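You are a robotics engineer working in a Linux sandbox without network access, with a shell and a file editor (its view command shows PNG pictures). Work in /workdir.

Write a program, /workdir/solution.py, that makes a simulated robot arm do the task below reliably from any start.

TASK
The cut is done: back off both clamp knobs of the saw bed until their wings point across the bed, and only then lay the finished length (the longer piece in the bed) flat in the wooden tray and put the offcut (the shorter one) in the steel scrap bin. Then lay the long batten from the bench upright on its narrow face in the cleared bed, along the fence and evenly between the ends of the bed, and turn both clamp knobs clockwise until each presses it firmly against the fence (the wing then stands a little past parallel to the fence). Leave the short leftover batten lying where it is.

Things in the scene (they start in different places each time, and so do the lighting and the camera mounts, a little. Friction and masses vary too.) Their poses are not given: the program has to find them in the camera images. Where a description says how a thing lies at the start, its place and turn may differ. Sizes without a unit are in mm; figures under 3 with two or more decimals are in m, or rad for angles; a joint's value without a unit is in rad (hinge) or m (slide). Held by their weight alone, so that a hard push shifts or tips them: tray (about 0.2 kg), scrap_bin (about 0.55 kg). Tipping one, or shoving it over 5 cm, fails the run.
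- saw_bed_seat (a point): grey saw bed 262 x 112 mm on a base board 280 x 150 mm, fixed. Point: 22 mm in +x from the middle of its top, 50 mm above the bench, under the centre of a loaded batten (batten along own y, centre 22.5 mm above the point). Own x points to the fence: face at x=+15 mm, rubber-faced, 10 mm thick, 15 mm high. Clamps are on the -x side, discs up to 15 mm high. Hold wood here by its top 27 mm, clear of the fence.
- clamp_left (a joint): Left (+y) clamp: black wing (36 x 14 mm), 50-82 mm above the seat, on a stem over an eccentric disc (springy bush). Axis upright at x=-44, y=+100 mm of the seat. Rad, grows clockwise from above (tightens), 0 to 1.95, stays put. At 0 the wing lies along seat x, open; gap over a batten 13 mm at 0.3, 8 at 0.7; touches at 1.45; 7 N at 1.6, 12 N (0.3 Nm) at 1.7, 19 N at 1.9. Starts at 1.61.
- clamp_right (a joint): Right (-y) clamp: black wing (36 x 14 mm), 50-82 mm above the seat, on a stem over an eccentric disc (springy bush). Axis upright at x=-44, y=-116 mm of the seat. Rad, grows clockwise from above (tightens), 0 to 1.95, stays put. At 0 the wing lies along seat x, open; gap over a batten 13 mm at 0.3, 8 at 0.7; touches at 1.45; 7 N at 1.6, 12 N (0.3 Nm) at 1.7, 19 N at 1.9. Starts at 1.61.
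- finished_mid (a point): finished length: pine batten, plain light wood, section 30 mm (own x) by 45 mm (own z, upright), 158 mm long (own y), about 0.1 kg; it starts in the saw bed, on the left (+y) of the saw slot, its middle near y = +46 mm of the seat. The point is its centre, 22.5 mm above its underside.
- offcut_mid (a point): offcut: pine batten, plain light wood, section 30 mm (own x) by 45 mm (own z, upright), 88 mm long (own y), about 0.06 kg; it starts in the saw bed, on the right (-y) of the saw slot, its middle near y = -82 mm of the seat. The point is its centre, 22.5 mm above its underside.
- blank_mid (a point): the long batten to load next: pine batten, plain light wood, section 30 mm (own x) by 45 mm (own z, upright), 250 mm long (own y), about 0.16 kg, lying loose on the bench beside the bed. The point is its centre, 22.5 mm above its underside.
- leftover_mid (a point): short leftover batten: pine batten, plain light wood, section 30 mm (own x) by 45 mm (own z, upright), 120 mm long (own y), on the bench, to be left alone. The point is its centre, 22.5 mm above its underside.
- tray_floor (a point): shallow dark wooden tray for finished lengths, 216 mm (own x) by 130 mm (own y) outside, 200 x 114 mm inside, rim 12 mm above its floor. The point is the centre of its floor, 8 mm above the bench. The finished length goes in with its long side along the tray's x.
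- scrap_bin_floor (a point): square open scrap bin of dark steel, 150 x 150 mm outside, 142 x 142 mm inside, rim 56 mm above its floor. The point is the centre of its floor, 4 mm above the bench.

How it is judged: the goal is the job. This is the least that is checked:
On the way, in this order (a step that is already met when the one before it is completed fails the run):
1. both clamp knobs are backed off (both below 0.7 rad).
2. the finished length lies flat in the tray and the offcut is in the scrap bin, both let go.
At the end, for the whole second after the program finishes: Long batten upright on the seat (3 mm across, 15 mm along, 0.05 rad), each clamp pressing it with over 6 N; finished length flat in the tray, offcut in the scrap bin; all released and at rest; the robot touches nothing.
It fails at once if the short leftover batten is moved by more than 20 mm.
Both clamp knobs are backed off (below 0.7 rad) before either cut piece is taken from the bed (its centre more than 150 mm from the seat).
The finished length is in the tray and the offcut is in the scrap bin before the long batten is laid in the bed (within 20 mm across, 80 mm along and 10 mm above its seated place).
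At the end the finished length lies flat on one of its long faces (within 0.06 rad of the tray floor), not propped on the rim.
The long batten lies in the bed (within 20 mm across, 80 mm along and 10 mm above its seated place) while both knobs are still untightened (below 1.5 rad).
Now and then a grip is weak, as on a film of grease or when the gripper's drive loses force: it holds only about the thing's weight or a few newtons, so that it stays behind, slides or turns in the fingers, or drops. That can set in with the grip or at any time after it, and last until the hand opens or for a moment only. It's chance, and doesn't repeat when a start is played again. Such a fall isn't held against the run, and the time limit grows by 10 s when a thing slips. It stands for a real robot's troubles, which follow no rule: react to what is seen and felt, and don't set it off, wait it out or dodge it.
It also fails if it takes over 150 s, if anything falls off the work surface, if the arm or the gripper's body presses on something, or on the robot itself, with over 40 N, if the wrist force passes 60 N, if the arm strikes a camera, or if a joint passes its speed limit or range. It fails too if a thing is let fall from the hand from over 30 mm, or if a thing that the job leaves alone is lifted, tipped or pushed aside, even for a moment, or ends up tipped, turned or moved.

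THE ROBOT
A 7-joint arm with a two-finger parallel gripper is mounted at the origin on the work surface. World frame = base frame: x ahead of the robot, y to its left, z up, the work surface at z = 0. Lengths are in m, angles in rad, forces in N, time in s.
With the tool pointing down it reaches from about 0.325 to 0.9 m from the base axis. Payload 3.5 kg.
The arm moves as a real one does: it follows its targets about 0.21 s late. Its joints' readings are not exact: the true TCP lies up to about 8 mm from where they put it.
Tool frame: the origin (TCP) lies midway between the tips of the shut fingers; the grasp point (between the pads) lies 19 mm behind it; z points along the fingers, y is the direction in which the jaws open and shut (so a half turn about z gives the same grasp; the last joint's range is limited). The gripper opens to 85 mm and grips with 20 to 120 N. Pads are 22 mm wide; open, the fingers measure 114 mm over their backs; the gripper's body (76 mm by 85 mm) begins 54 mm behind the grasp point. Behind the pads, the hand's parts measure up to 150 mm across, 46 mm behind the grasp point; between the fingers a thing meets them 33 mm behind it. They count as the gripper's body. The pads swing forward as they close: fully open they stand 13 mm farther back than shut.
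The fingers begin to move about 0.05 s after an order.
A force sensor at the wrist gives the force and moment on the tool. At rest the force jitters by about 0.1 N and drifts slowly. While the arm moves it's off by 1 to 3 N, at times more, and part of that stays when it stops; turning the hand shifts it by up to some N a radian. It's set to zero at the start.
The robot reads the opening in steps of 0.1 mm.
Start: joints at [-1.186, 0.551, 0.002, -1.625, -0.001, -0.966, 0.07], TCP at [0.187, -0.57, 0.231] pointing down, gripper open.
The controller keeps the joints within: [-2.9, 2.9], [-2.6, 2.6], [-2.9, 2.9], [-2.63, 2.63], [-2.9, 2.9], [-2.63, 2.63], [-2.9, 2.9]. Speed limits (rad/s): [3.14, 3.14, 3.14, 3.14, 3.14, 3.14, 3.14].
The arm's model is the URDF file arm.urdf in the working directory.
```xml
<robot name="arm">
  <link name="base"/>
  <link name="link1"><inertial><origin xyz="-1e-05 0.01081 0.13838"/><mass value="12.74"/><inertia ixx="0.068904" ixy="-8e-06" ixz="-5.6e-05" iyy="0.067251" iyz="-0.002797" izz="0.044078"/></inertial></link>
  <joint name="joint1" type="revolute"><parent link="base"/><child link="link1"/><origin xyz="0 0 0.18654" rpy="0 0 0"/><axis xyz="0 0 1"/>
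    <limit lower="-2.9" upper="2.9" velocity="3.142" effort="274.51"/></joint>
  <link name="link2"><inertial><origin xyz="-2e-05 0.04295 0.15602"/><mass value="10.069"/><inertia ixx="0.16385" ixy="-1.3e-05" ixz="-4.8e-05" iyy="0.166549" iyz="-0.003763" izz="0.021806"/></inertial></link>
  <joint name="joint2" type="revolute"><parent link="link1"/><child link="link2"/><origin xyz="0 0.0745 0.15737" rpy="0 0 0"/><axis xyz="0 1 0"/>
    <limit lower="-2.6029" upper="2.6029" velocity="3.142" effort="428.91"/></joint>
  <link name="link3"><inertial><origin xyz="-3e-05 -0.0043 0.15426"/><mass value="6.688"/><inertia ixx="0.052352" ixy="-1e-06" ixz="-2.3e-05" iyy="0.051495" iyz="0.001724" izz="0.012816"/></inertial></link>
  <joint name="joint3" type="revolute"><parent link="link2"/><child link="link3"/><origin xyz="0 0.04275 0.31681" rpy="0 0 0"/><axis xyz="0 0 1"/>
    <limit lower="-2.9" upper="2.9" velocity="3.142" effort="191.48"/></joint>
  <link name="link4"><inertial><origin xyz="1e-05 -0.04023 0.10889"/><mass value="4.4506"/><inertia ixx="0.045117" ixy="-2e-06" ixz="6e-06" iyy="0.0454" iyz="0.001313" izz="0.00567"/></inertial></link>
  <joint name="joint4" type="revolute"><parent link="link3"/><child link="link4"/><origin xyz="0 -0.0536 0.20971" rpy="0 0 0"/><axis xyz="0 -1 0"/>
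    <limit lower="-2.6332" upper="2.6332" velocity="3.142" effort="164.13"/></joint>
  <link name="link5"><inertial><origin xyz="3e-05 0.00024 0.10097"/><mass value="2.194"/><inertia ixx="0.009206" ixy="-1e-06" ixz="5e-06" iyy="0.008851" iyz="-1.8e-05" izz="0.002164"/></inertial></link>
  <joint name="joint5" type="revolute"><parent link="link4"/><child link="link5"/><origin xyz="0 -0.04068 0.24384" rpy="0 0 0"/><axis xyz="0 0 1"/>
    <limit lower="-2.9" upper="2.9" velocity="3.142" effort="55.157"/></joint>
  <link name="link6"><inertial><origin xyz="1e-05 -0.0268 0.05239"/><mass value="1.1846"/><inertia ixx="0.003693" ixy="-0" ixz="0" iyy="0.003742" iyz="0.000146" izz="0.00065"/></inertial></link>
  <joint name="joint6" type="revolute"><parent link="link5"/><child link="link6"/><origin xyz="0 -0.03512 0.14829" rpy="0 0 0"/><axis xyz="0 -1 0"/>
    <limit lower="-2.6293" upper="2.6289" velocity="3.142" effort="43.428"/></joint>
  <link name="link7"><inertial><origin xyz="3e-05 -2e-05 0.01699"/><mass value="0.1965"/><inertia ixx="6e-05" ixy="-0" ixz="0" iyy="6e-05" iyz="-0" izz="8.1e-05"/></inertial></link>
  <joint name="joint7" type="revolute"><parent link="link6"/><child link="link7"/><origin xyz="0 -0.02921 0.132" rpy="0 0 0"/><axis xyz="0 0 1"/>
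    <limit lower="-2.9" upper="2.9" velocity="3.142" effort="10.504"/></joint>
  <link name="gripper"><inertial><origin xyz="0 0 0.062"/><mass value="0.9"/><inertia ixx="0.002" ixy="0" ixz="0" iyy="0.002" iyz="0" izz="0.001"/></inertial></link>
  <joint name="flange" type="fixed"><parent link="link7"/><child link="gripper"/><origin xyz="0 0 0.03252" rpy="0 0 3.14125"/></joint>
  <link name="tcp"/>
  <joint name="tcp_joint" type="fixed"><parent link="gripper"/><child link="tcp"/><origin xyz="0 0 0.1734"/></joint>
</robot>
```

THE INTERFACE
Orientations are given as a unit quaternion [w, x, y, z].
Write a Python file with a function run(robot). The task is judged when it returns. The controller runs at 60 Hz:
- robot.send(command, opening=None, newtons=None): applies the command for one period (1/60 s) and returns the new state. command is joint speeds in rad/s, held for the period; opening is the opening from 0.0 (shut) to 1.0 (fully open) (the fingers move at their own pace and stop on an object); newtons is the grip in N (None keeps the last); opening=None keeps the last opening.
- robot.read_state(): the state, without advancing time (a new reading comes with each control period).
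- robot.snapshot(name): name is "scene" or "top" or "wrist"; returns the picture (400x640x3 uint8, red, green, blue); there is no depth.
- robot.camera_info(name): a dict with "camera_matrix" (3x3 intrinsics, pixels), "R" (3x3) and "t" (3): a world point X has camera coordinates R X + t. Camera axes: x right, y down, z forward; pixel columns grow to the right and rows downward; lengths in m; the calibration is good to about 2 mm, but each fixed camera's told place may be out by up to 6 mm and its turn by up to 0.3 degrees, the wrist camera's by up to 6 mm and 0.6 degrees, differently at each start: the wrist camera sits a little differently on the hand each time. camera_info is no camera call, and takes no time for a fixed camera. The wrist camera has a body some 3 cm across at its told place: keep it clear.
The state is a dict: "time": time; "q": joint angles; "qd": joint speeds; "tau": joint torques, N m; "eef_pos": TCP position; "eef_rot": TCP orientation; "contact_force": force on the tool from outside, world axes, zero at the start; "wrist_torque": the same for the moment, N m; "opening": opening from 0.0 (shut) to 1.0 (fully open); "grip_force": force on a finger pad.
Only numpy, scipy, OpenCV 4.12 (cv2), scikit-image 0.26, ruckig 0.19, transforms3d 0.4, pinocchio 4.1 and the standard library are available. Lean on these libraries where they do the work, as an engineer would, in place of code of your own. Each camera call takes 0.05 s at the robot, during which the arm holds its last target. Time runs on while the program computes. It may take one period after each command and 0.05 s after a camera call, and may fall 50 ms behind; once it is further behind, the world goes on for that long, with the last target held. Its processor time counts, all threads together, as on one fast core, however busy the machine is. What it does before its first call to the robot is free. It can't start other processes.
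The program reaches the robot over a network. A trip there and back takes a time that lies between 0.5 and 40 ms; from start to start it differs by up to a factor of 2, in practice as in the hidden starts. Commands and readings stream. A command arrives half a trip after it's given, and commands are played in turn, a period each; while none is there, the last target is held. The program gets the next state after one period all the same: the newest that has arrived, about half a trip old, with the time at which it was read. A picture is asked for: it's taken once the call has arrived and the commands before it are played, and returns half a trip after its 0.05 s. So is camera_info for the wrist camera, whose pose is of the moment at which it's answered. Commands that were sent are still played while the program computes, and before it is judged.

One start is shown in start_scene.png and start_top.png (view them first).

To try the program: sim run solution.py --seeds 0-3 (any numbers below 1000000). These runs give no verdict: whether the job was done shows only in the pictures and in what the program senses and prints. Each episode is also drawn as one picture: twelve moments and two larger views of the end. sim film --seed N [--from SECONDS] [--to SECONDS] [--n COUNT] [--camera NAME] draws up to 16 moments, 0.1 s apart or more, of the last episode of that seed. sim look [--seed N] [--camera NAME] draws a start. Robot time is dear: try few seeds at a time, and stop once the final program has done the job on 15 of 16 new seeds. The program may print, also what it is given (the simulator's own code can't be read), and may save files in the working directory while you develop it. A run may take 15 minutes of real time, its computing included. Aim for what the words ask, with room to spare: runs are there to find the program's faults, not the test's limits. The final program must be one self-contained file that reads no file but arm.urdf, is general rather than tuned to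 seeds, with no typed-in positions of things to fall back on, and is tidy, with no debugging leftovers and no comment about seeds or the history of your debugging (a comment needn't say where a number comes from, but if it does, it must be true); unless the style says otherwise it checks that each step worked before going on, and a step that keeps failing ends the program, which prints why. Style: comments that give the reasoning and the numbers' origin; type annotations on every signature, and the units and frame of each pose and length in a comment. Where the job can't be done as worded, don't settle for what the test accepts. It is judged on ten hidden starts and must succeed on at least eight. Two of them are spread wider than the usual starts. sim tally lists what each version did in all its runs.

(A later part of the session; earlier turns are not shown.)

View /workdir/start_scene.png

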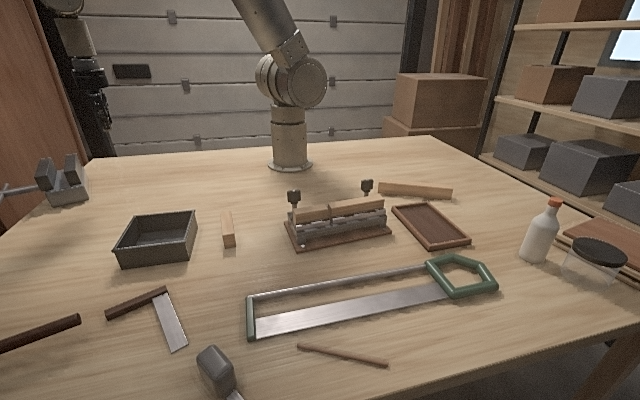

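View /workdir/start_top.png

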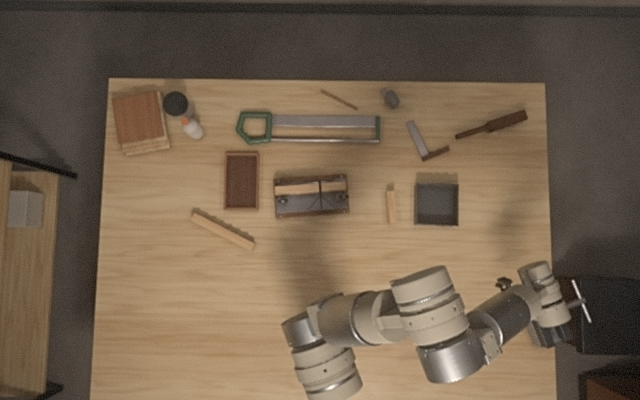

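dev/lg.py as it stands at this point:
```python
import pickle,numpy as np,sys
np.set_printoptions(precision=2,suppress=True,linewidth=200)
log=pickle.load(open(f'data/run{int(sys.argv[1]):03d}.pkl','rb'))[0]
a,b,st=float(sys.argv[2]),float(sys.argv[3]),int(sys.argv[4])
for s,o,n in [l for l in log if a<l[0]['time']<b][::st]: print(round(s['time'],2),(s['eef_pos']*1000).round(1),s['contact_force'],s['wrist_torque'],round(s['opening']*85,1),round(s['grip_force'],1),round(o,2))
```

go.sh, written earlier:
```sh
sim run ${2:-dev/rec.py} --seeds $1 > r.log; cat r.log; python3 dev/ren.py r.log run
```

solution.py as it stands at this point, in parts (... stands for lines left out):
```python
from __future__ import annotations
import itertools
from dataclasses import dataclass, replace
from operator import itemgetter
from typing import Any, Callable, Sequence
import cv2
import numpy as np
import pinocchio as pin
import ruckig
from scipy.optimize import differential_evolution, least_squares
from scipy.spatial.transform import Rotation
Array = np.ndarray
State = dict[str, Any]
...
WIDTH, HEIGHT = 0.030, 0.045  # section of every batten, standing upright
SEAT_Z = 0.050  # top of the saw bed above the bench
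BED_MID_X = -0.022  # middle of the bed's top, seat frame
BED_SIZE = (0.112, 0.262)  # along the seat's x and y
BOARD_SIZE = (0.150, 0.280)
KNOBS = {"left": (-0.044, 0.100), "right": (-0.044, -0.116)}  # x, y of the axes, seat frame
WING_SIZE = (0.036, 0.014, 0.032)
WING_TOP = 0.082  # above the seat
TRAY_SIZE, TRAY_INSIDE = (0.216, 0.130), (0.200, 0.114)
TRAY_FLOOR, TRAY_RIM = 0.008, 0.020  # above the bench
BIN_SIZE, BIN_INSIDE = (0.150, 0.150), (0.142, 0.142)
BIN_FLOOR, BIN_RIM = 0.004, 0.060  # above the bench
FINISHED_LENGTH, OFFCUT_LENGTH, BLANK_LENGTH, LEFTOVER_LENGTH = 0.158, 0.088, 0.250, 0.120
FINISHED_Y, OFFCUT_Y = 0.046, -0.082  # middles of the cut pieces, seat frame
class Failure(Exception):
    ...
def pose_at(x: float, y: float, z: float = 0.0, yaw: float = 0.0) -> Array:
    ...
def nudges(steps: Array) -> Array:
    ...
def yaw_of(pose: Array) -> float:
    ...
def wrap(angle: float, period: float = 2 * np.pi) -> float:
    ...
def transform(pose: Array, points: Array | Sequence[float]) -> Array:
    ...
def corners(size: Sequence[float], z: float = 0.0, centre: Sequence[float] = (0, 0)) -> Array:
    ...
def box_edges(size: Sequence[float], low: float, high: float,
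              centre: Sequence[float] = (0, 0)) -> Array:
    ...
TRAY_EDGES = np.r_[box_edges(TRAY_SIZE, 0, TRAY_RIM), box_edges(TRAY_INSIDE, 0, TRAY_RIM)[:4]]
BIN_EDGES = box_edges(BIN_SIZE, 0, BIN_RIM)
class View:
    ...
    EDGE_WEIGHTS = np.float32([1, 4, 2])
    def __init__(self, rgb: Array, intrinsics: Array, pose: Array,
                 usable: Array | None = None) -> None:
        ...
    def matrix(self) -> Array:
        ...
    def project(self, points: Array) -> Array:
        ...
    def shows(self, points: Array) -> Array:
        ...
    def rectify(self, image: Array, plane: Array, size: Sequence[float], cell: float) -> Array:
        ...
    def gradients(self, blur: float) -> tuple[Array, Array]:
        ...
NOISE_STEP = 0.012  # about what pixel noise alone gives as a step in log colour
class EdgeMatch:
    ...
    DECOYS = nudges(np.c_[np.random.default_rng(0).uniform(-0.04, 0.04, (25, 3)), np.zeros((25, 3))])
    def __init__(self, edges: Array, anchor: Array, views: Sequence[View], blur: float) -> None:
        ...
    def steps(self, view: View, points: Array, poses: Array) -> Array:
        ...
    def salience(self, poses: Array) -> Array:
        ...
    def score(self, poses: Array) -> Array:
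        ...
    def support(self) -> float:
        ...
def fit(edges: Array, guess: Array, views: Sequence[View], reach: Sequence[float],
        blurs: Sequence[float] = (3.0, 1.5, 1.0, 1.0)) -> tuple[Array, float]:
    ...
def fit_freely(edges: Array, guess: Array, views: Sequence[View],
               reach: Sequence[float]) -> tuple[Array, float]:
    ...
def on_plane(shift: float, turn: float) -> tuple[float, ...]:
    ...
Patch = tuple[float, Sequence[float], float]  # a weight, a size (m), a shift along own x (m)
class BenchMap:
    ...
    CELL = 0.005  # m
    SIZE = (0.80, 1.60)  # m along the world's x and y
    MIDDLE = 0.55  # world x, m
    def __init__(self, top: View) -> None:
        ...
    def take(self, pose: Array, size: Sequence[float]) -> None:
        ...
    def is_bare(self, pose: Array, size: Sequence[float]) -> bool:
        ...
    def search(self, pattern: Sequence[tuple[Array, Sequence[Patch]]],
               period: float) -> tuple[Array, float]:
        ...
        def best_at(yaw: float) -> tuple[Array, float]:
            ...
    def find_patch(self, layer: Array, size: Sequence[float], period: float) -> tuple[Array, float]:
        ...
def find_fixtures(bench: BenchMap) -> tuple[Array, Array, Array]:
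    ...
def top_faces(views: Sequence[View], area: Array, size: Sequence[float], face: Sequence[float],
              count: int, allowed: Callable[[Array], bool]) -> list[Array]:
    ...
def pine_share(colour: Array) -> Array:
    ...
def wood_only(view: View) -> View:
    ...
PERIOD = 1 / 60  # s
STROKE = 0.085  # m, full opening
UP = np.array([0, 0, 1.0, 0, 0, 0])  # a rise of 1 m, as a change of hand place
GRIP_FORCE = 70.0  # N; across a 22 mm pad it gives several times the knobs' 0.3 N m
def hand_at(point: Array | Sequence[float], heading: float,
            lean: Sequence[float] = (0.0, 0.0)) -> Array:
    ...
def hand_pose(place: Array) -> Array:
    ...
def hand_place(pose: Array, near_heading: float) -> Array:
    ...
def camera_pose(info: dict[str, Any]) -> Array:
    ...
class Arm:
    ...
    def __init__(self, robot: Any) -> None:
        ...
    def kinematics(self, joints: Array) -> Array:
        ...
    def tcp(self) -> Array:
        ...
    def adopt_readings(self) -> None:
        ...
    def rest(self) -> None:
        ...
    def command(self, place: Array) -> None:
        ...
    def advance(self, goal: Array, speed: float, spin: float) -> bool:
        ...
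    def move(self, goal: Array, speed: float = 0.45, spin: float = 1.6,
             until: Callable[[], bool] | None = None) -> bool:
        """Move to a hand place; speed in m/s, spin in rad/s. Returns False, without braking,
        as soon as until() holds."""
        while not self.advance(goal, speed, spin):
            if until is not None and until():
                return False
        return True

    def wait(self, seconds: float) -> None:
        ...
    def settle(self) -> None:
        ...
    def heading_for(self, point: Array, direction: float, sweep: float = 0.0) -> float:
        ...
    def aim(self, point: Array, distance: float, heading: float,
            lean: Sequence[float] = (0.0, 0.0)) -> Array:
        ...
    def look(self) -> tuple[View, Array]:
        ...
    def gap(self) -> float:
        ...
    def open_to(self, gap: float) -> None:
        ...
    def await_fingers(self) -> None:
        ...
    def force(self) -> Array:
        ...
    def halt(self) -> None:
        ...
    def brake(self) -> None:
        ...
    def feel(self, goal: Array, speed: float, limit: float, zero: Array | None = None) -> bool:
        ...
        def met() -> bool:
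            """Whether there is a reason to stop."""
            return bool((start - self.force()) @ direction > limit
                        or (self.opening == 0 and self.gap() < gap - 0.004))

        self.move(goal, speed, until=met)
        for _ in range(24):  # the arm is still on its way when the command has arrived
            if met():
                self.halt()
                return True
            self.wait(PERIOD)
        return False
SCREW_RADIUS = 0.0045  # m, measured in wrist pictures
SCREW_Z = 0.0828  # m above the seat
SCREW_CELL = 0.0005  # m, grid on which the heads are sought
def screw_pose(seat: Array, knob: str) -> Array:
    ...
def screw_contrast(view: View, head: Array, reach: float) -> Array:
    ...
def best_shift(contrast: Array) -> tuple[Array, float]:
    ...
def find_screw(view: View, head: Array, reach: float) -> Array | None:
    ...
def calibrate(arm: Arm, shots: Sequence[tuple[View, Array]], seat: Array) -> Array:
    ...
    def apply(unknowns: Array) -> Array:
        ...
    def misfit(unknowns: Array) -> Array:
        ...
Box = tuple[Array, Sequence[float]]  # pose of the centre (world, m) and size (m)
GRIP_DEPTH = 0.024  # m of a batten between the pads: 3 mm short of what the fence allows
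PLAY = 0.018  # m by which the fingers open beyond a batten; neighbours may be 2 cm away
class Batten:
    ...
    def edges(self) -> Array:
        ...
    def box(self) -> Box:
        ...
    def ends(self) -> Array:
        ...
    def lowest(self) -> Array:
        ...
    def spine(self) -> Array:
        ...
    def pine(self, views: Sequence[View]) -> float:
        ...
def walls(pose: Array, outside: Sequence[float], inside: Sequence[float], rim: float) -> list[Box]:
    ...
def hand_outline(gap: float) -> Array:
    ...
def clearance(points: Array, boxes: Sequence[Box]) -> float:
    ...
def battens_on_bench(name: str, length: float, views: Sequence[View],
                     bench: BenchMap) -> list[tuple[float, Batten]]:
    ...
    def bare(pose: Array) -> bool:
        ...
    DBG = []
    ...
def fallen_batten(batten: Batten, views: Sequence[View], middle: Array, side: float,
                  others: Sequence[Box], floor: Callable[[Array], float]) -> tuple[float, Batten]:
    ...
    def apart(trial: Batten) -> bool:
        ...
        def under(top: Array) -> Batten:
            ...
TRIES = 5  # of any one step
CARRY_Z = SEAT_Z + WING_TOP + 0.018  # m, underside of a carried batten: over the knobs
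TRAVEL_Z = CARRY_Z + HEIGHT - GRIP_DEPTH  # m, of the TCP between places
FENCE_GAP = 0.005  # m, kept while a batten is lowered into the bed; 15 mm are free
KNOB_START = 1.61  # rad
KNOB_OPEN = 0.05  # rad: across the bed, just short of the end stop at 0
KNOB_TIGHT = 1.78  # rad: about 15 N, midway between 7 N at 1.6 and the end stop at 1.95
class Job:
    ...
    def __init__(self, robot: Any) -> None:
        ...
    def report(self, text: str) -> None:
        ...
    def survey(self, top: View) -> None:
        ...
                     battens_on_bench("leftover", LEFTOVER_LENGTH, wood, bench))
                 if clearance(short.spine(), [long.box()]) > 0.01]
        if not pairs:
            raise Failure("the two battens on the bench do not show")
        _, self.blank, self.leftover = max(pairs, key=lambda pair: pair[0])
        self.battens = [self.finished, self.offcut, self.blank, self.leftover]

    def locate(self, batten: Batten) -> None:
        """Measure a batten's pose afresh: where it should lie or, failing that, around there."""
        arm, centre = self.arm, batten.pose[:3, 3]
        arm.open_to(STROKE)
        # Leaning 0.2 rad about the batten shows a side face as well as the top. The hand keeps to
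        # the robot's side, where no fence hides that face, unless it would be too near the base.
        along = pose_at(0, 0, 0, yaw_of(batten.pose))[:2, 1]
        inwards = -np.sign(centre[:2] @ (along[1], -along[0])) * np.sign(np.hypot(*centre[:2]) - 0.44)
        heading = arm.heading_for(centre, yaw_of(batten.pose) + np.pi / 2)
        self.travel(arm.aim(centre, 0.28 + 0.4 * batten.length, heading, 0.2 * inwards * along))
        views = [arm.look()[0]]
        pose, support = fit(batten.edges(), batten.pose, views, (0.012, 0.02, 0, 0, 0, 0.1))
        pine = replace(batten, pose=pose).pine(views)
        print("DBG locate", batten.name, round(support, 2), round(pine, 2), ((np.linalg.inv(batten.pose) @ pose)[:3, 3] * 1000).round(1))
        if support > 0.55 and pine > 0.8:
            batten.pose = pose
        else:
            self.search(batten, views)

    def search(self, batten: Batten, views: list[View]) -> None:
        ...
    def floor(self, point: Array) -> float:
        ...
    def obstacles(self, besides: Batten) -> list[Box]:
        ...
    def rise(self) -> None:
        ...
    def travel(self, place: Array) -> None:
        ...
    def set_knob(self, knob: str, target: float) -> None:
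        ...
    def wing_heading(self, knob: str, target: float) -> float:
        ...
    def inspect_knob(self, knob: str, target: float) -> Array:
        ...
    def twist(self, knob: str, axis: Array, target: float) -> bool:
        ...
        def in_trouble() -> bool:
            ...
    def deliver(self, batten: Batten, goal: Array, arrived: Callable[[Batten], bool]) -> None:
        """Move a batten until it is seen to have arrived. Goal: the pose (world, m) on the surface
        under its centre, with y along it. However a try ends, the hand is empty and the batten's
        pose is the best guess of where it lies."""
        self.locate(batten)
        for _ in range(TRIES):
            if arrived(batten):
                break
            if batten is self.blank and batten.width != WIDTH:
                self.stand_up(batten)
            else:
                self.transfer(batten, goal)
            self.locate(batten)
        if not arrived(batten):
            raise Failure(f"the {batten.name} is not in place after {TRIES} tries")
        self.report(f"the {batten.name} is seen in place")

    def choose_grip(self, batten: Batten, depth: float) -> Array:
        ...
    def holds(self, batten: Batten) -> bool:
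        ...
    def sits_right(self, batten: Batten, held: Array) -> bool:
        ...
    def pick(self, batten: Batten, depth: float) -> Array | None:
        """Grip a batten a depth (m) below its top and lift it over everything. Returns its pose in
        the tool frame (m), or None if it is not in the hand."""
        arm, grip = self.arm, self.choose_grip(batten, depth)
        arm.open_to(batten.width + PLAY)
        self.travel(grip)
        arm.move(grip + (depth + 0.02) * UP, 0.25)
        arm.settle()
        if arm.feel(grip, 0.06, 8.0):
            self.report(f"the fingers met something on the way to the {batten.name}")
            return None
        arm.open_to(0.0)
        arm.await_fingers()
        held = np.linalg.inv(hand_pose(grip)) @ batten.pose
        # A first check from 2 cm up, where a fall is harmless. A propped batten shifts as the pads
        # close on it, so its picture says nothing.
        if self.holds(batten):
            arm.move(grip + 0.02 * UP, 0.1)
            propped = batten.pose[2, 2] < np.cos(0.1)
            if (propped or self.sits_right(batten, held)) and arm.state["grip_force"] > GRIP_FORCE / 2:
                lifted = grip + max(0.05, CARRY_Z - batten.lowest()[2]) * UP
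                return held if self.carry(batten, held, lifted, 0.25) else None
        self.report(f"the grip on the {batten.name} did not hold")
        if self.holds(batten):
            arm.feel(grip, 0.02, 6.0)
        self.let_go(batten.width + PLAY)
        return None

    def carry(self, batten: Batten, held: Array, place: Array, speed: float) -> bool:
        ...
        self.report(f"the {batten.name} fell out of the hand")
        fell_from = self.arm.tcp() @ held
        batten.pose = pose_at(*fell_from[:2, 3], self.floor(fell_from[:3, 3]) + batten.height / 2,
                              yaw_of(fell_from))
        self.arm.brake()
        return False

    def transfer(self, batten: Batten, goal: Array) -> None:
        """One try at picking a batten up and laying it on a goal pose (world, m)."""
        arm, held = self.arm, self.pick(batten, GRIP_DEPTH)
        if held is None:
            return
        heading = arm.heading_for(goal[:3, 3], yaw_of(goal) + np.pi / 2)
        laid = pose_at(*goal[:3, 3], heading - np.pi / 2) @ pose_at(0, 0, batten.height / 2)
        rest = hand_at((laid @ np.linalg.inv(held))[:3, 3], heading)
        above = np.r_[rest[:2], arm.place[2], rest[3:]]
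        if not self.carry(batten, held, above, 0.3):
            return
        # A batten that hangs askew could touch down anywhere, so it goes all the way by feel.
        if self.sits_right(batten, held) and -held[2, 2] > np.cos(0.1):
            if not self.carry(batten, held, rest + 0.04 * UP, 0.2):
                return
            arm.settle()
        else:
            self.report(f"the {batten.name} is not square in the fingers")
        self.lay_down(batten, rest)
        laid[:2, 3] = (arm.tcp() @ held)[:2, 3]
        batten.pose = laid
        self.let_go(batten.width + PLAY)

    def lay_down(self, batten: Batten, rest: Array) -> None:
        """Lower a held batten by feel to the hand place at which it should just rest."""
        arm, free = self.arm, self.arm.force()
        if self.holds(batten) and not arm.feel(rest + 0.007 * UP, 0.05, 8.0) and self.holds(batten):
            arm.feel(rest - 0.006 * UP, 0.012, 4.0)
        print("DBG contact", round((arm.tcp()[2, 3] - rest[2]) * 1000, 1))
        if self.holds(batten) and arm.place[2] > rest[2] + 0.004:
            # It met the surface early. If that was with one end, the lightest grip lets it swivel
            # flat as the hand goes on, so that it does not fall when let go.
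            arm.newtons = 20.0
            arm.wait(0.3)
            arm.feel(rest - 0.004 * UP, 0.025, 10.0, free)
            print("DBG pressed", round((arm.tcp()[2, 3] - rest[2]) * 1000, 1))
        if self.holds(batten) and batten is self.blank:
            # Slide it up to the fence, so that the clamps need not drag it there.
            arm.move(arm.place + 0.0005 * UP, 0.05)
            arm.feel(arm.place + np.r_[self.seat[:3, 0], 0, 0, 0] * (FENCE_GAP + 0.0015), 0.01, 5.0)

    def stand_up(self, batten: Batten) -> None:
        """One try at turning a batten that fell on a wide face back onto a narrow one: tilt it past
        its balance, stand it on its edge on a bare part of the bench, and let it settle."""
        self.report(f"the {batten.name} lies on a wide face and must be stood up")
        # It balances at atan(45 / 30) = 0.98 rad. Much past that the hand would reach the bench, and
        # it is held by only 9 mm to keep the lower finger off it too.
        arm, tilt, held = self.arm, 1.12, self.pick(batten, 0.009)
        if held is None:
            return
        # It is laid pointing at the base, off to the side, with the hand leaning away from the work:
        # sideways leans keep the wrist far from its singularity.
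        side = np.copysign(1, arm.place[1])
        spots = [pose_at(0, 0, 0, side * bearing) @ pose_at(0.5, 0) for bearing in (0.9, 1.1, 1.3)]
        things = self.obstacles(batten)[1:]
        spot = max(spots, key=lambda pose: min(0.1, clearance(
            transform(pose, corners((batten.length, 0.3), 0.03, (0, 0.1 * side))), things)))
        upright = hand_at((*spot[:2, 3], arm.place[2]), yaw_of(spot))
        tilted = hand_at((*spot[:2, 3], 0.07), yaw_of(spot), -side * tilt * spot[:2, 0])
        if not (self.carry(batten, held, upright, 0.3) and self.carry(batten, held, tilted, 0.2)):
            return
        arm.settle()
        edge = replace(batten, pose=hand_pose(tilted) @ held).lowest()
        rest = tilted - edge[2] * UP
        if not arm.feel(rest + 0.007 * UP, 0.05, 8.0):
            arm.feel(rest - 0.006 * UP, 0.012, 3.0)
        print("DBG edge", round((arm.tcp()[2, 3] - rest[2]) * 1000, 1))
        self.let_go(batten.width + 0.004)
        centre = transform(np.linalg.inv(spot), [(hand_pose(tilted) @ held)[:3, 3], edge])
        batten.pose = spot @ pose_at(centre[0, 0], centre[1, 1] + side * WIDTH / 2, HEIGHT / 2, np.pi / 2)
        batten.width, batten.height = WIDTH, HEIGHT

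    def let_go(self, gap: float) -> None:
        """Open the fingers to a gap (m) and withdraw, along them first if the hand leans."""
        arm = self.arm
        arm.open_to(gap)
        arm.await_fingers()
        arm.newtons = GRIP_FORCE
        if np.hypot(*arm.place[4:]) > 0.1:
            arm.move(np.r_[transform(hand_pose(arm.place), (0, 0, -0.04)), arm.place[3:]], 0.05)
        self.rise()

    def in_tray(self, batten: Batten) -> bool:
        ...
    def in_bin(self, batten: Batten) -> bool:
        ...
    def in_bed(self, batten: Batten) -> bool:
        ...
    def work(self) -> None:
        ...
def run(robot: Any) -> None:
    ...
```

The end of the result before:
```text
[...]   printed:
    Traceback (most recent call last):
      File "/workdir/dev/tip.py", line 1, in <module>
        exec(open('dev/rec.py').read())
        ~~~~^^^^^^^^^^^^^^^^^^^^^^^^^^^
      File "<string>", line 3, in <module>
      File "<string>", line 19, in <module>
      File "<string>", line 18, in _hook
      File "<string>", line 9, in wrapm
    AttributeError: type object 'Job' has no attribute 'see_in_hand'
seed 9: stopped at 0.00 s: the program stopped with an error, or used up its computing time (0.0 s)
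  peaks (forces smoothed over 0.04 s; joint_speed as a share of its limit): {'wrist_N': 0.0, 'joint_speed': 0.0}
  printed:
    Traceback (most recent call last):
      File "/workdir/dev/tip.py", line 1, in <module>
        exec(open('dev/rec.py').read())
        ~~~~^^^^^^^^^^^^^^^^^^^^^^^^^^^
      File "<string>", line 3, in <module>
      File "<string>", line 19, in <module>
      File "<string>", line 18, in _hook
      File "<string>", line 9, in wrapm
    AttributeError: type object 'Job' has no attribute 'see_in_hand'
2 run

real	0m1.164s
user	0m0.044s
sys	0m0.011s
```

```bash
cd /workdir; sed -i "s/see_in_hand/sits_right/" dev/hook.py; sed -i '/s.arm.move(s.pick/d' dev/tip.py; time bash dev/go.sh 8-9 dev/tip.py
```

```text
seed 8: ran (57.97 s, 6.22 s of it while the program computed)
  peaks (forces smoothed over 0.04 s; joint_speed as a share of its limit): {'wrist_N': 18.22, 'joint_speed': 0.66}
  printed:
    [0.17 0.05 0.02 0.19 0.13 0.08 0.2  0.25 0.29 0.26 0.17 0.03] [ 1.9 -0.3 -0.1  3.8 -4.2 -2.5 -0.2 -2.1 -2.3  0.8 -1.1  1.2 -0.2 -4.8
      5.7 22.3]
    DBG long batten [(0.88, 0, [0.457, -0.228]), (0.46, 12, [0.484, -0.204]), (0.42, 24, [0.569, -0.366]), (0.4, 18, [0.57, -0.109])]
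    DBG leftover [(0.79, 0, [0.388, 0.236]), (0.62, 1, [0.52, -0.244]), (0.44, 7, [0.431, 0.267]), (0.35, 23, [0.39, 0.284])]
    DBG locate long batten 0.79 0.97 [ 0.4 -0.2  0. ]
    DBG grip [0.01 0.   0.  ]
    DBG inhand 0.94 [ 0.5 -0.  -1.7] -0.011 71.3 0.0282
    DBG locate long batten 0.38 0.94 [ 0.2 -4.1  0. ]
    DBG   fallen 0.73 0.045 [ 0.173 -0.47   0.015] [0. 0.]
    DBG   fallen 0.66 0.045 [ 0.174 -0.469  0.011] [0.06 0.01]
    DBG   fallen 0.65 0.045 [ 0.173 -0.469  0.017] [ 0.07 -0.03]
    DBG   fallen 0.58 0.045 [ 0.171 -0.468  0.039] [ 0.09 -0.24]
    DBG   fallen 0.54 0.03 [ 0.173 -0.47   0.012] [-0.33  0.06]
     37.8 s  the long batten is found 0.009 m from where it was expected
    STATE 0.045 [ 0.1733484  -0.47003887  0.015     ]
     37.8 s  the long batten lies on a wide face and must be stood up
    DBG grip [0.01 0.   0.  ]
    DBG inhand 0.94 [-0.  -0.1 -4.1] 0.059 71.0 0.0421
    DBG edge 0.8
    DBG locate long batten 0.84 1.0 [-2.8  0.2  0. ]
    STATE 0.03 [ 0.12533762 -0.48392215  0.0225    ]
     56.6 s  done
    data/run_1799215517720671118.pkl
seed 9: ran (43.19 s, 3.62 s of it while the program computed)
  peaks (forces smoothed over 0.04 s; joint_speed as a share of its limit): {'wrist_N': 16.61, 'joint_speed': 0.41}
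  printed:
    [0.18 0.02 0.15 0.03 0.3  0.15 0.05 0.09 0.14 0.17 0.09] [-2.   0.4  1.3 -2.6 -3.8  2.  -0.1 -2.3 -2.6  1.6 -0.5  0.   0.6 -8.2
      7.2 19.6]
    DBG long batten [(0.75, 0, [0.439, -0.179]), (0.39, 29, [0.49, 0.33]), (0.39, 12, [0.473, 0.19]), (0.39, 7, [0.6, 0.22])]
    DBG leftover [(0.75, 1, [0.534, 0.22]), (0.65, 2, [0.537, 0.191]), (0.46, 9, [0.683, -0.312]), (0.46, 7, [0.415, -0.239])]
    DBG locate long batten 0.68 1.0 [0.8 0.7 0. ]
    DBG grip [0.01 0.   0.  ]
    DBG inhand 0.93 [ 0.5 -0.  -5.6] -0.006 70.2 0.0282
    DBG locate long batten 0.66 1.0 [-17.3  -7.4   0. ]
    STATE 0.03 [ 0.16773514 -0.47923511  0.0225    ]
     35.3 s  the long batten lies on a wide face and must be stood up
    DBG grip [0.01 0.   0.  ]
     39.0 s  the grip on the long batten did not hold
    DBG locate long batten 0.6 1.0 [-15.5   0.8   0. ]
    STATE 0.03 [ 0.18249627 -0.47436402  0.0225    ]
     41.8 s  done
    data/run_1799215500232772499.pkl
seed 8 drawn, picture: /workdir/pics/film_45_8.png
seed 9 drawn, picture: /workdir/pics/film_45_9.png
2 run

real	1m0.785s
user	0m0.046s
sys	0m0.007s
```

```bash
cd /workdir; python3 - <<'E'
exec(open('dev/ed.py').read())
sub('''    def locate(self, batten: Batten) -> None:
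        """Measure a batten's pose afresh: where it should lie or, failing that, around there."""''','''    def locate(self, batten: Batten, after_mishap: bool = False) -> None:
        """Measure a batten's pose afresh. One picture will do if it lies just as expected. But one
        picture can pass a wide face off as a top and a side, so any doubt leads to a search."""''')
sub("        if support > 0.55 and pine > 0.8:","        aside = abs(transform(np.linalg.inv(batten.pose), pose[:3, 3])[0])\n        if support > 0.55 and pine > 0.8 and aside < 0.007 and not after_mishap:")
sub('''                self.stand_up(batten)
            else:
                self.transfer(batten, goal)
            self.locate(batten)
''','''                went_well = self.stand_up(batten)
            else:
                went_well = self.transfer(batten, goal)
            self.locate(batten, after_mishap=not went_well)
''')
sub('''goal: Array) -> None:
        """One try at picking a batten up and laying it on a goal pose (world, m)."""''','''goal: Array) -> bool:
        """One try at picking a batten up and laying it on a goal pose (world, m). Returns whether
        it stayed in the hand until it was let go."""''')
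i=s.index("    def transfer"); j=s.index("    def lay_down")
s=s[:i]+s[i:j].replace("return\n","return False\n").replace("        self.let_go(batten.width + PLAY)\n","        kept = self.holds(batten)\n        self.let_go(batten.width + PLAY)\n        return kept\n")+s[j:]
i=s.index("    def stand_up"); j=s.index("    def let_go")
s=s[:i]+s[i:j].replace("return\n","return False\n").replace("-> None:","-> bool:").replace('let it settle."""','let it settle.\n        Returns whether it got that far."""').replace("= WIDTH, HEIGHT\n","= WIDTH, HEIGHT\n        return True\n")+s[j:]
save()
E
python3 dev/lg.py 8 47 55 12; sim film --seed 8 --from 47 --to 55 --n 12
```

```text
47.01 [ 141.8 -478.2  169.2] [-0.57 -0.04 -1.33] [-0.01  0.06 -0.  ] 42.1 71.1 0.0
47.21 [ 135.4 -480.2  169.5] [ 0.36 -0.08 -1.23] [-0.01  0.01  0.  ] 42.1 71.1 0.0
47.41 [ 135.8 -479.9  166.9] [ 0.49  0.85 -1.43] [ 0.    0.02 -0.  ] 42.1 71.1 0.0
47.61 [ 135.2 -479.1  157.2] [ 0.09  0.61 -2.34] [-0.04  0.14  0.01] 42.1 71.1 0.0
47.81 [ 134.4 -478.8  144.2] [ 0.32 -0.17 -2.23] [-0.09  0.28  0.  ] 42.1 71.1 0.0
48.01 [ 134.4 -479.1  130.8] [ 0.07 -0.3  -2.9 ] [-0.13  0.44  0.01] 42.1 71.1 0.0
48.21 [ 134.5 -479.7  117.5] [-0.48 -0.13 -2.71] [-0.18  0.58  0.01] 42.1 71.1 0.0
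48.41 [ 134.7 -480.3  104.2] [ 0.16  0.07 -2.72] [-0.22  0.7  -0.  ] 42.1 71.1 0.0
48.61 [ 134.8 -480.8   90.8] [ 0.77  0.05 -3.73] [-0.25  0.81 -0.  ] 42.1 71.1 0.0
48.81 [ 134.6 -481.    77.3] [-0.09  0.06 -4.29] [-0.29  0.93 -0.  ] 42.1 71.1 0.0
49.01 [ 134.4 -480.7   68.2] [ 0.32 -0.2  -5.37] [-0.32  1.01 -0.01] 42.1 71.2 0.0
49.21 [ 135.5 -481.2   69.5] [ 0.67  0.16 -4.9 ] [-0.31  0.96 -0.01] 42.1 71.2 0.0
49.41 [ 135.7 -481.4   70.5] [ 0.52  0.5  -4.6 ] [-0.3   0.96  0.  ] 42.1 71.2 0.0
49.61 [ 135.7 -481.2   70.1] [ 0.45  0.42 -4.88] [-0.31  0.98  0.  ] 42.1 71.2 0.0
49.81 [ 135.5 -481.2   69.2] [ 0.62  0.34 -4.15] [-0.3   0.95 -0.01] 42.1 71.2 0.0
50.01 [ 135.5 -480.9   61.2] [ 0.83  0.27 -4.88] [-0.3   0.97 -0.  ] 42.1 71.2 0.0
50.21 [ 135.4 -480.9   51.4] [ 0.33 -0.19 -4.1 ] [-0.3   0.97 -0.  ] 42.1 71.2 0.0
50.41 [ 135.4 -480.9   41.6] [ 0.49  0.4  -4.52] [-0.31  0.98 -0.01] 42.1 71.2 0.0
50.61 [ 135.4 -480.8   37. ] [ 0.45  0.28 -4.74] [-0.31  0.98 -0.  ] 42.1 71.2 0.0
50.81 [ 135.4 -481.1   36.7] [ 0.56  0.33 -4.49] [-0.31  0.97 -0.  ] 42.1 71.2 0.0
51.01 [ 135.3 -481.1   36.2] [ 0.39  0.23 -4.56] [-0.3   0.97 -0.01] 42.1 71.2 0.0
51.21 [ 135.4 -481.    34.1] [ 0.45  0.32 -4.85] [-0.3   0.97 -0.01] 42.1 71.2 0.0
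51.41 [ 135.4 -480.9   31.7] [ 0.46  0.37 -4.52] [-0.3   0.97 -0.01] 42.1 71.2 0.0
51.61 [ 135.6 -480.8   30.2] [-0.8   0.34  0.13] [-0.15  0.17  0.06] 42.1 71.5 0.0
51.81 [ 135.5 -481.    29.1] [-0.18 -0.09 -3.65] [-0.24  0.75  0.  ] 48.3 0.0 0.58
52.01 [ 135.3 -481.2   29.4] [ 0.28  0.59 -3.32] [-0.21  0.75  0.05] 49.1 0.2 0.58
52.21 [ 134.6 -481.    30.9] [ 0.95  0.35 -3.69] [-0.25  0.71 -0.01] 49.1 0.1 0.58
52.41 [ 126.  -483.5   35. ] [ 0.58  0.95 -3.21] [-0.23  0.69 -0.  ] 49.1 0.0 0.58
52.61 [ 116.2 -486.3   39.9] [ 0.47  0.28 -3.11] [-0.23  0.69 -0.01] 49.1 0.0 0.58
52.81 [ 106.4 -489.    44.7] [ 0.55  0.85 -2.83] [-0.23  0.69 -0.01] 49.1 0.0 0.58
53.01 [ 101.6 -490.3   47.3] [ 0.75  0.37 -3.35] [-0.23  0.7  -0.01] 49.1 0.0 0.58
53.21 [ 101.1 -490.    61.3] [ 0.3  -0.06 -5.17] [-0.24  0.76  0.  ] 49.1 0.0 0.58
53.41 [ 100.5 -491.3  103.6] [-0.21 -0.03 -3.13] [-0.23  0.7  -0.  ] 49.1 0.0 0.58
53.61 [ 100.  -492.   149.2] [-0.41  1.03 -2.1 ] [-0.22  0.63 -0.01] 49.1 0.0 0.58
53.81 [ 100.  -491.4  167.8] [ 0.53  0.07 -3.04] [-0.21  0.66 -0.  ] 58.4 0.0 1.0
54.01 [ 100.6 -489.8  169.3] [ 0.12  0.15 -3.71] [-0.23  0.71 -0.  ] 84.5 0.0 1.0
54.21 [ 104.6 -489.1  174.5] [ 0.64  0.3  -2.98] [-0.22  0.67 -0.01] 85.0 0.0 1.0
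54.41 [ 111.9 -487.3  183.5] [ 0.21  0.46 -3.28] [-0.2   0.59 -0.  ] 85.0 0.0 1.0
54.61 [ 119.5 -485.   192.7] [ 0.44 -0.08 -2.61] [-0.17  0.52 -0.  ] 85.0 0.0 1.0
54.81 [ 126.9 -482.5  201.5] [-0.45  0.91 -1.87] [-0.14  0.44  0.01] 85.0 0.0 1.0
picture: /workdir/pics/part_0_8.png
```

View /workdir/pics/part_0_8.png

```bash
cd /workdir; time bash dev/go.sh 10-15 | grep -v -e "DBG knob" -e "DBG grip \[0.01 0.   0" -e drawn
```

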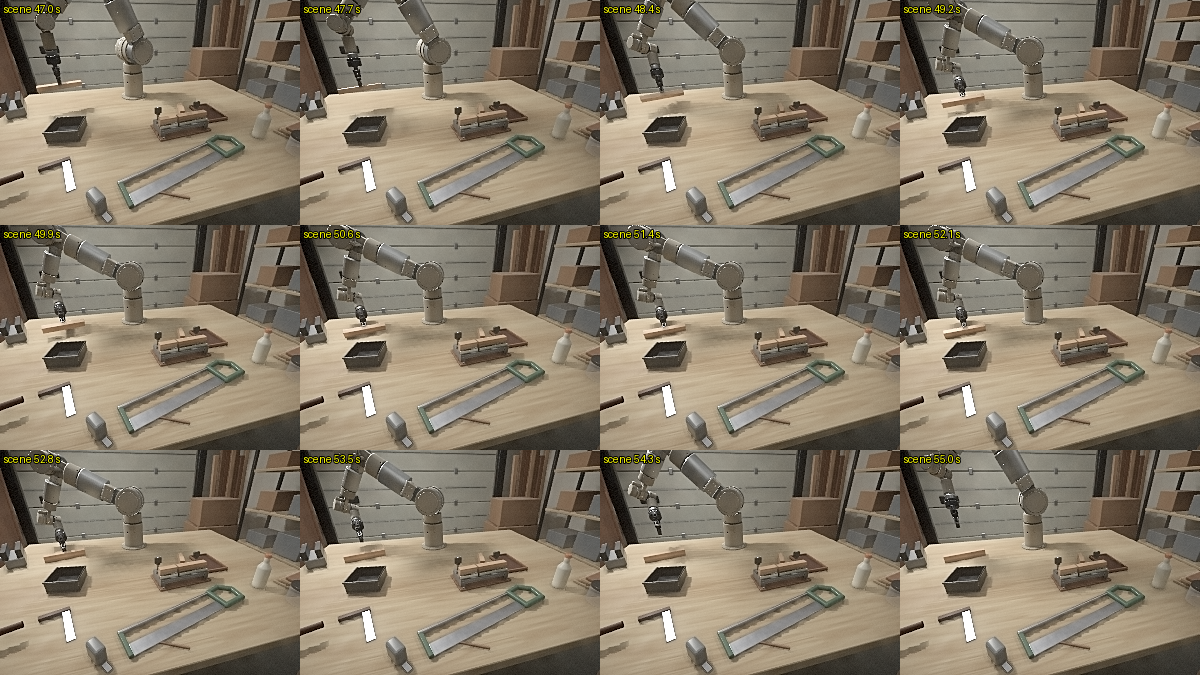

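```text
seed 10: ran (45.12 s, 3.64 s of it while the program computed)
  peaks (forces smoothed over 0.04 s; joint_speed as a share of its limit): {'wrist_N': 8.38, 'joint_speed': 0.63}
  printed:
    Traceback (most recent call last):
      File "/workdir/dev/rec.py", line 16, in run
        try: _run(r)
             ~~~~^^^
      File "solution.py", line 1329, in run
        job.work()
        ~~~~~~~~^^
      File "solution.py", line 1312, in work
        self.deliver(self.finished, self.tray @ pose_at(0, 0, TRAY_FLOOR, np.pi / 2), self.in_tray)
        ~~~~~~~~~~~~^^^^^^^^^^^^^^^^^^^^^^^^^^^^^^^^^^^^^^^^^^^^^^^^^^^^^^^^^^^^^^^^^^^^^^^^^^^^^^^
      File "solution.py", line 1114, in deliver
        self.locate(batten, after_mishap=not went_well)
        ~~~~~~~~~~~^^^^^^^^^^^^^^^^^^^^^^^^^^^^^^^^^^^^
    TypeError: _hook.<locals>.wrapm.<locals>.f() got an unexpected keyword argument 'after_mishap'
    [0.16 0.08 0.12 0.21 0.25 0.18 0.03 0.1  0.2  0.19 0.09] [ 2.5 -1.  -4.1  3.4  4.7  6.4 -0.2 -3.3 -1.8  1.2 -1.1  1.2  1.3 -1.
      7.9 19.6]
    DBG long batten [(0.82, 0, [0.467, 0.206]), (0.5, 6, [0.576, -0.237]), (0.43, 5, [0.471, -0.243]), (0.37, 29, [0.561, 0.181])]
    DBG leftover [(0.82, 0, [0.512, -0.241]), (0.6, 2, [0.529, 0.19]), (0.55, 22, [0.406, 0.22]), (0.44, 1, [0.517, 0.238])]
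    DBG torque 0.0 [-3.7 -2.1  7.5] 72 0.0125
     26.7 s  the left knob is seen at 0.05 rad
    DBG torque -0.01 [-3.2 -1.9  6.4] 71 0.0125
     34.6 s  the right knob is seen at 0.05 rad
    DBG locate finished length 0.76 1.0 [-0.4 -1.5  0. ]
    DBG inhand 0.98 [-0.5 -0.2  3.2] -0.002 18.0 0.0295
     41.1 s  the grip on the finished length did not hold
    Traceback (most recent call last):
      File "/workdir/dev/rec.py", line 16, in run
        try: _run(r)
             ~~~~^^^
      File "solution.py", line 1329, in run
        job.work()
        ~~~~~~~~^^
      File "solution.py", line 1312, in work
        self.deliver(self.finished, self.tray @ pose_at(0, 0, TRAY_FLOOR, np.pi / 2), self.in_tray)
        ~~~~~~~~~~~~^^^^^^^^^^^^^^^^^^^^^^^^^^^^^^^^^^^^^^^^^^^^^^^^^^^^^^^^^^^^^^^^^^^^^^^^^^^^^^^
      File "solution.py", line 1114, in deliver
        self.locate(batten, after_mishap=not went_well)
        ~~~~~~~~~~~^^^^^^^^^^^^^^^^^^^^^^^^^^^^^^^^^^^^
    TypeError: _hook.<locals>.wrapm.<locals>.f() got an unexpected keyword argument 'after_mishap'
    
    data/run_1799215589429197078.pkl
seed 11: ran (50.31 s, 3.52 s of it while the program computed)
  peaks (forces smoothed over 0.04 s; joint_speed as a share of its limit): {'wrist_N': 10.62, 'joint_speed': 0.7}
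  printed:
    Traceback (most recent call last):
      File "/workdir/dev/rec.py", line 16, in run
        try: _run(r)
             ~~~~^^^
      File "solution.py", line 1329, in run
        job.work()
        ~~~~~~~~^^
      File "solution.py", line 1312, in work
        self.deliver(self.finished, self.tray @ pose_at(0, 0, TRAY_FLOOR, np.pi / 2), self.in_tray)
        ~~~~~~~~~~~~^^^^^^^^^^^^^^^^^^^^^^^^^^^^^^^^^^^^^^^^^^^^^^^^^^^^^^^^^^^^^^^^^^^^^^^^^^^^^^^
      File "solution.py", line 1114, in deliver
        self.locate(batten, after_mishap=not went_well)
        ~~~~~~~~~~~^^^^^^^^^^^^^^^^^^^^^^^^^^^^^^^^^^^^
    TypeError: _hook.<locals>.wrapm.<locals>.f() got an unexpected keyword argument 'after_mishap'
    [0.04 0.1  0.12 0.05 0.12 0.15 0.09 0.19 0.08 0.11 0.09] [-1.2 -3.2 -3.7  2.1 -8.2  0.   0.  -2.8 -0.5  0.8 -1.5  1.   0.5  6.4
      4.1 -9.7]
    DBG long batten [(0.78, 0, [0.626, 0.237]), (0.65, 5, [0.616, -0.263]), (0.53, 15, [0.513, -0.265]), (0.41, 10, [0.555, -0.264])]
    DBG leftover [(0.88, 0, [0.551, -0.264]), (0.53, 3, [0.551, -0.275]), (0.48, 1, [0.8, -0.529]), (0.45, 13, [0.614, 0.301])]
    DBG torque -0.05 [0.4 1.9 5.8] 70 0.0124
     26.3 s  the left knob is seen at 0.05 rad
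    DBG torque -0.06 [0.1 2.6 8.3] 70 0.0124
     34.2 s  the right knob is seen at 0.06 rad
    DBG locate finished length 0.86 1.0 [-0.9  3.3  0. ]
    DBG inhand 0.98 [-0.4 -0.  -0.6] 0.032 71.7 0.0285
    DBG inhand 0.99 [-0.1 -0.2 -3. ] 0.064 71.6 0.0285
    DBG contact 0.5
    Traceback (most recent call last):
      File "/workdir/dev/rec.py", line 16, in run
        try: _run(r)
             ~~~~^^^
      File "solution.py", line 1329, in run
        job.work()
        ~~~~~~~~^^
      File "solution.py", line 1312, in work
        self.deliver(self.finished, self.tray @ pose_at(0, 0, TRAY_FLOOR, np.pi / 2), self.in_tray)
        ~~~~~~~~~~~~^^^^^^^^^^^^^^^^^^^^^^^^^^^^^^^^^^^^^^^^^^^^^^^^^^^^^^^^^^^^^^^^^^^^^^^^^^^^^^^
      File "solution.py", line 1114, in deliver
        self.locate(batten, after_mishap=not went_well)
        ~~~~~~~~~~~^^^^^^^^^^^^^^^^^^^^^^^^^^^^^^^^^^^^
    TypeError: _hook.<locals>.wrapm.<locals>.f() got an unexpected keyword argument 'after_mishap'
    
    data/run_1799215593865828031.pkl
seed 12: ran (50.33 s, 3.52 s of it while the program computed)
  peaks (forces smoothed over 0.04 s; joint_speed as a share of its limit): {'wrist_N': 10.73, 'joint_speed': 0.68}
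  printed:
    Traceback (most recent call last):
      File "/workdir/dev/rec.py", line 16, in run
        try: _run(r)
             ~~~~^^^
      File "solution.py", line 1329, in run
        job.work()
        ~~~~~~~~^^
      File "solution.py", line 1312, in work
        self.deliver(self.finished, self.tray @ pose_at(0, 0, TRAY_FLOOR, np.pi / 2), self.in_tray)
        ~~~~~~~~~~~~^^^^^^^^^^^^^^^^^^^^^^^^^^^^^^^^^^^^^^^^^^^^^^^^^^^^^^^^^^^^^^^^^^^^^^^^^^^^^^^
      File "solution.py", line 1114, in deliver
        self.locate(batten, after_mishap=not went_well)
        ~~~~~~~~~~~^^^^^^^^^^^^^^^^^^^^^^^^^^^^^^^^^^^^
    TypeError: _hook.<locals>.wrapm.<locals>.f() got an unexpected keyword argument 'after_mishap'
    [0.07 0.1  0.08 0.1  0.11 0.26 0.23 0.03 0.14 0.1 ] [-0.5  1.7  3.8  2.7  4.   0.9  0.  -2.7 -0.8  1.4 -0.6  0.3 -0.1 -2.1
     -4.2  9.6]
    DBG long batten [(0.78, 0, [0.511, 0.212]), (0.48, 16, [0.514, 0.221]), (0.37, 5, [0.444, 0.223]), (0.37, 18, [0.493, 0.225])]
    DBG leftover [(0.79, 1, [0.653, -0.131]), (0.52, 16, [0.563, 0.174]), (0.52, 0, [0.637, -0.101]), (0.51, 31, [0.46, 0.251])]
    DBG torque -0.1 [ 0.4 -0.2  6.3] 71 0.0124
     26.7 s  the left knob is seen at 0.09 rad
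    DBG torque -0.1 [0.4 0.9 7. ] 71 0.0125
     34.6 s  the right knob is seen at 0.10 rad
    DBG locate finished length 0.95 1.0 [-0.4  0.7  0. ]
    DBG inhand 0.99 [-0.6 -0.1  6.2] 0.031 71.1 0.0285
    DBG inhand 0.97 [ 0.1 -0.1  1.2] 0.013 71.1 0.0285
    DBG contact 0.2
    Traceback (most recent call last):
      File "/workdir/dev/rec.py", line 16, in run
        try: _run(r)
             ~~~~^^^
      File "solution.py", line 1329, in run
        job.work()
        ~~~~~~~~^^
      File "solution.py", line 1312, in work
        self.deliver(self.finished, self.tray @ pose_at(0, 0, TRAY_FLOOR, np.pi / 2), self.in_tray)
        ~~~~~~~~~~~~^^^^^^^^^^^^^^^^^^^^^^^^^^^^^^^^^^^^^^^^^^^^^^^^^^^^^^^^^^^^^^^^^^^^^^^^^^^^^^^
      File "solution.py", line 1114, in deliver
        self.locate(batten, after_mishap=not went_well)
        ~~~~~~~~~~~^^^^^^^^^^^^^^^^^^^^^^^^^^^^^^^^^^^^
    TypeError: _hook.<locals>.wrapm.<locals>.f() got an unexpected keyword argument 'after_mishap'
    
    data/run_1799215594167407117.pkl
seed 13: ran (50.54 s, 3.67 s of it while the program computed)
  peaks (forces smoothed over 0.04 s; joint_speed as a share of its limit): {'wrist_N': 8.83, 'joint_speed': 0.65}
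  printed:
    Traceback (most recent call last):
      File "/workdir/dev/rec.py", line 16, in run
        try: _run(r)
             ~~~~^^^
      File "solution.py", line 1329, in run
        job.work()
        ~~~~~~~~^^
      File "solution.py", line 1312, in work
        self.deliver(self.finished, self.tray @ pose_at(0, 0, TRAY_FLOOR, np.pi / 2), self.in_tray)
        ~~~~~~~~~~~~^^^^^^^^^^^^^^^^^^^^^^^^^^^^^^^^^^^^^^^^^^^^^^^^^^^^^^^^^^^^^^^^^^^^^^^^^^^^^^^
      File "solution.py", line 1114, in deliver
        self.locate(batten, after_mishap=not went_well)
        ~~~~~~~~~~~^^^^^^^^^^^^^^^^^^^^^^^^^^^^^^^^^^^^
    TypeError: _hook.<locals>.wrapm.<locals>.f() got an unexpected keyword argument 'after_mishap'
    [0.07 0.13 0.05 0.1  0.07 0.19 0.26 0.12 0.17 0.19] [-2.8 -0.1  2.  -2.2 -5.1  0.5 -0.1 -2.1 -1.9  1.5 -0.9  0.5  0.3 -9.1
      2.   8.7]
    DBG long batten [(0.73, 6, [0.486, -0.298]), (0.35, 7, [0.389, 0.185]), (0.33, 1, [0.498, -0.328]), (0.31, 4, [0.461, -0.343])]
    DBG leftover [(0.8, 1, [0.388, 0.185]), (0.66, 0, [0.397, 0.159]), (0.5, 19, [0.539, -0.37]), (0.46, 4, [0.397, 0.174])]
    DBG torque 0.0 [-3.2 -2.7  7.7] 72 0.0124
     26.4 s  the left knob is seen at 0.06 rad
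    DBG torque -0.01 [-1.9 -2.2  6.3] 71 0.0124
     34.3 s  the right knob is seen at 0.04 rad
    DBG locate finished length 0.73 1.0 [-0.2  2.4  0. ]
    DBG inhand 0.97 [ 0.1 -0.  -2.2] 0.058 72.5 0.0285
    DBG inhand 0.96 [ 0.1 -0.1 -2.1] 0.053 72.5 0.0285
    DBG contact 0.3
    Traceback (most recent call last):
      File "/workdir/dev/rec.py", line 16, in run
        try: _run(r)
             ~~~~^^^
      File "solution.py", line 1329, in run
        job.work()
        ~~~~~~~~^^
      File "solution.py", line 1312, in work
        self.deliver(self.finished, self.tray @ pose_at(0, 0, TRAY_FLOOR, np.pi / 2), self.in_tray)
        ~~~~~~~~~~~~^^^^^^^^^^^^^^^^^^^^^^^^^^^^^^^^^^^^^^^^^^^^^^^^^^^^^^^^^^^^^^^^^^^^^^^^^^^^^^^
      File "solution.py", line 1114, in deliver
        self.locate(batten, after_mishap=not went_well)
        ~~~~~~~~~~~^^^^^^^^^^^^^^^^^^^^^^^^^^^^^^^^^^^^
    TypeError: _hook.<locals>.wrapm.<locals>.f() got an unexpected keyword argument 'after_mishap'
    
    data/run_1799215593321664772.pkl
seed 14: ran (50.93 s, 3.51 s of it while the program computed)
  peaks (forces smoothed over 0.04 s; joint_speed as a share of its limit): {'wrist_N': 10.74, 'joint_speed': 0.62}
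  printed:
    Traceback (most recent call last):
      File "/workdir/dev/rec.py", line 16, in run
        try: _run(r)
             ~~~~^^^
      File "solution.py", line 1329, in run
        job.work()
        ~~~~~~~~^^
      File "solution.py", line 1312, in work
        self.deliver(self.finished, self.tray @ pose_at(0, 0, TRAY_FLOOR, np.pi / 2), self.in_tray)
        ~~~~~~~~~~~~^^^^^^^^^^^^^^^^^^^^^^^^^^^^^^^^^^^^^^^^^^^^^^^^^^^^^^^^^^^^^^^^^^^^^^^^^^^^^^^
      File "solution.py", line 1114, in deliver
        self.locate(batten, after_mishap=not went_well)
        ~~~~~~~~~~~^^^^^^^^^^^^^^^^^^^^^^^^^^^^^^^^^^^^
    TypeError: _hook.<locals>.wrapm.<locals>.f() got an unexpected keyword argument 'after_mishap'
    [0.14 0.16 0.07 0.22 0.1  0.11 0.25 0.13 0.06 0.16 0.15] [-2.5 -1.9 -0.1  0.6  4.3  2.3 -0.  -2.8 -2.   1.  -0.4  0.9  0.1  3.
      1.7  2.5]
    DBG long batten [(0.78, 0, [0.422, -0.307]), (0.42, 18, [0.667, 0.464]), (0.41, 7, [0.52, 0.164]), (0.39, 8, [0.409, -0.262])]
    DBG leftover [(0.65, 0, [0.483, 0.289]), (0.4, 17, [0.483, 0.301]), (0.4, 18, [0.491, -0.34]), (0.38, 15, [0.359, -0.322])]
    DBG torque -0.08 [-1.7  0.4  8.2] 71 0.0125
     26.9 s  the left knob is seen at 0.06 rad
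    DBG torque -0.07 [-0.6  1.   6.1] 71 0.0124
     34.8 s  the right knob is seen at 0.09 rad
    DBG locate finished length 0.85 1.0 [-0.3  2.2  0. ]
    DBG inhand 0.95 [-1.5 -0.1  8. ] 0.015 70.9 0.0285
    DBG inhand 0.98 [ 0.  -0.  -1.8] 0.048 70.8 0.0285
    DBG contact 0.2
    Traceback (most recent call last):
      File "/workdir/dev/rec.py", line 16, in run
        try: _run(r)
             ~~~~^^^
      File "solution.py", line 1329, in run
        job.work()
        ~~~~~~~~^^
      File "solution.py", line 1312, in work
        self.deliver(self.finished, self.tray @ pose_at(0, 0, TRAY_FLOOR, np.pi / 2), self.in_tray)
        ~~~~~~~~~~~~^^^^^^^^^^^^^^^^^^^^^^^^^^^^^^^^^^^^^^^^^^^^^^^^^^^^^^^^^^^^^^^^^^^^^^^^^^^^^^^
      File "solution.py", line 1114, in deliver
        self.locate(batten, after_mishap=not went_well)
        ~~~~~~~~~~~^^^^^^^^^^^^^^^^^^^^^^^^^^^^^^^^^^^^
    TypeError: _hook.<locals>.wrapm.<locals>.f() got an unexpected keyword argument 'after_mishap'
    
    data/run_1799215638983225051.pkl
seed 15: ran (44.33 s, 3.12 s of it while the program computed)
  peaks (forces smoothed over 0.04 s; joint_speed as a share of its limit): {'wrist_N': 9.86, 'joint_speed': 0.68}
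  printed:
    Traceback (most recent call last):
      File "/workdir/dev/rec.py", line 16, in run
        try: _run(r)
             ~~~~^^^
      File "solution.py", line 1329, in run
        job.work()
        ~~~~~~~~^^
      File "solution.py", line 1312, in work
        self.deliver(self.finished, self.tray @ pose_at(0, 0, TRAY_FLOOR, np.pi / 2), self.in_tray)
        ~~~~~~~~~~~~^^^^^^^^^^^^^^^^^^^^^^^^^^^^^^^^^^^^^^^^^^^^^^^^^^^^^^^^^^^^^^^^^^^^^^^^^^^^^^^
      File "solution.py", line 1114, in deliver
        self.locate(batten, after_mishap=not went_well)
        ~~~~~~~~~~~^^^^^^^^^^^^^^^^^^^^^^^^^^^^^^^^^^^^
    TypeError: _hook.<locals>.wrapm.<locals>.f() got an unexpected keyword argument 'after_mishap'
    [0.12 0.1  0.09 0.19 0.11 0.21 0.14 0.14 0.1  0.1  0.11] [ 4.3  1.8  2.9  9.8  3.7  2.2 -0.1 -2.  -1.2  1.5 -1.   0.6  0.5  2.7
      1.1 13.8]
    DBG long batten [(0.76, 0, [0.609, 0.352]), (0.5, 20, [0.56, -0.266]), (0.46, 17, [0.718, -0.511]), (0.44, 12, [0.497, -0.263])]
    DBG leftover [(0.73, 4, [0.503, -0.264]), (0.51, 0, [0.76, -0.541]), (0.43, 18, [0.503, -0.254]), (0.38, 24, [0.429, -0.325])]
    DBG torque -0.05 [-2.6  1.7  5.2] 70 0.0124
     25.9 s  the left knob is seen at 0.06 rad
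    DBG torque -0.05 [-3.6  2.1  8. ] 70 0.0124
     33.9 s  the right knob is seen at 0.07 rad
    DBG locate finished length 0.91 1.0 [-0.6  0.7  0. ]
    DBG inhand 0.97 [-0.  -0.   2.2] 0.032 27.8 0.0293
     40.4 s  the grip on the finished length did not hold
    Traceback (most recent call last):
      File "/workdir/dev/rec.py", line 16, in run
        try: _run(r)
             ~~~~^^^
      File "solution.py", line 1329, in run
        job.work()
        ~~~~~~~~^^
      File "solution.py", line 1312, in work
        self.deliver(self.finished, self.tray @ pose_at(0, 0, TRAY_FLOOR, np.pi / 2), self.in_tray)
        ~~~~~~~~~~~~^^^^^^^^^^^^^^^^^^^^^^^^^^^^^^^^^^^^^^^^^^^^^^^^^^^^^^^^^^^^^^^^^^^^^^^^^^^^^^^
      File "solution.py", line 1114, in deliver
        self.locate(batten, after_mishap=not went_well)
        ~~~~~~~~~~~^^^^^^^^^^^^^^^^^^^^^^^^^^^^^^^^^^^^
    TypeError: _hook.<locals>.wrapm.<locals>.f() got an unexpected keyword argument 'after_mishap'
    
    data/run_1799215638776867444.pkl
6 run

real	1m41.826s
user	0m0.046s
sys	0m0.017s
```

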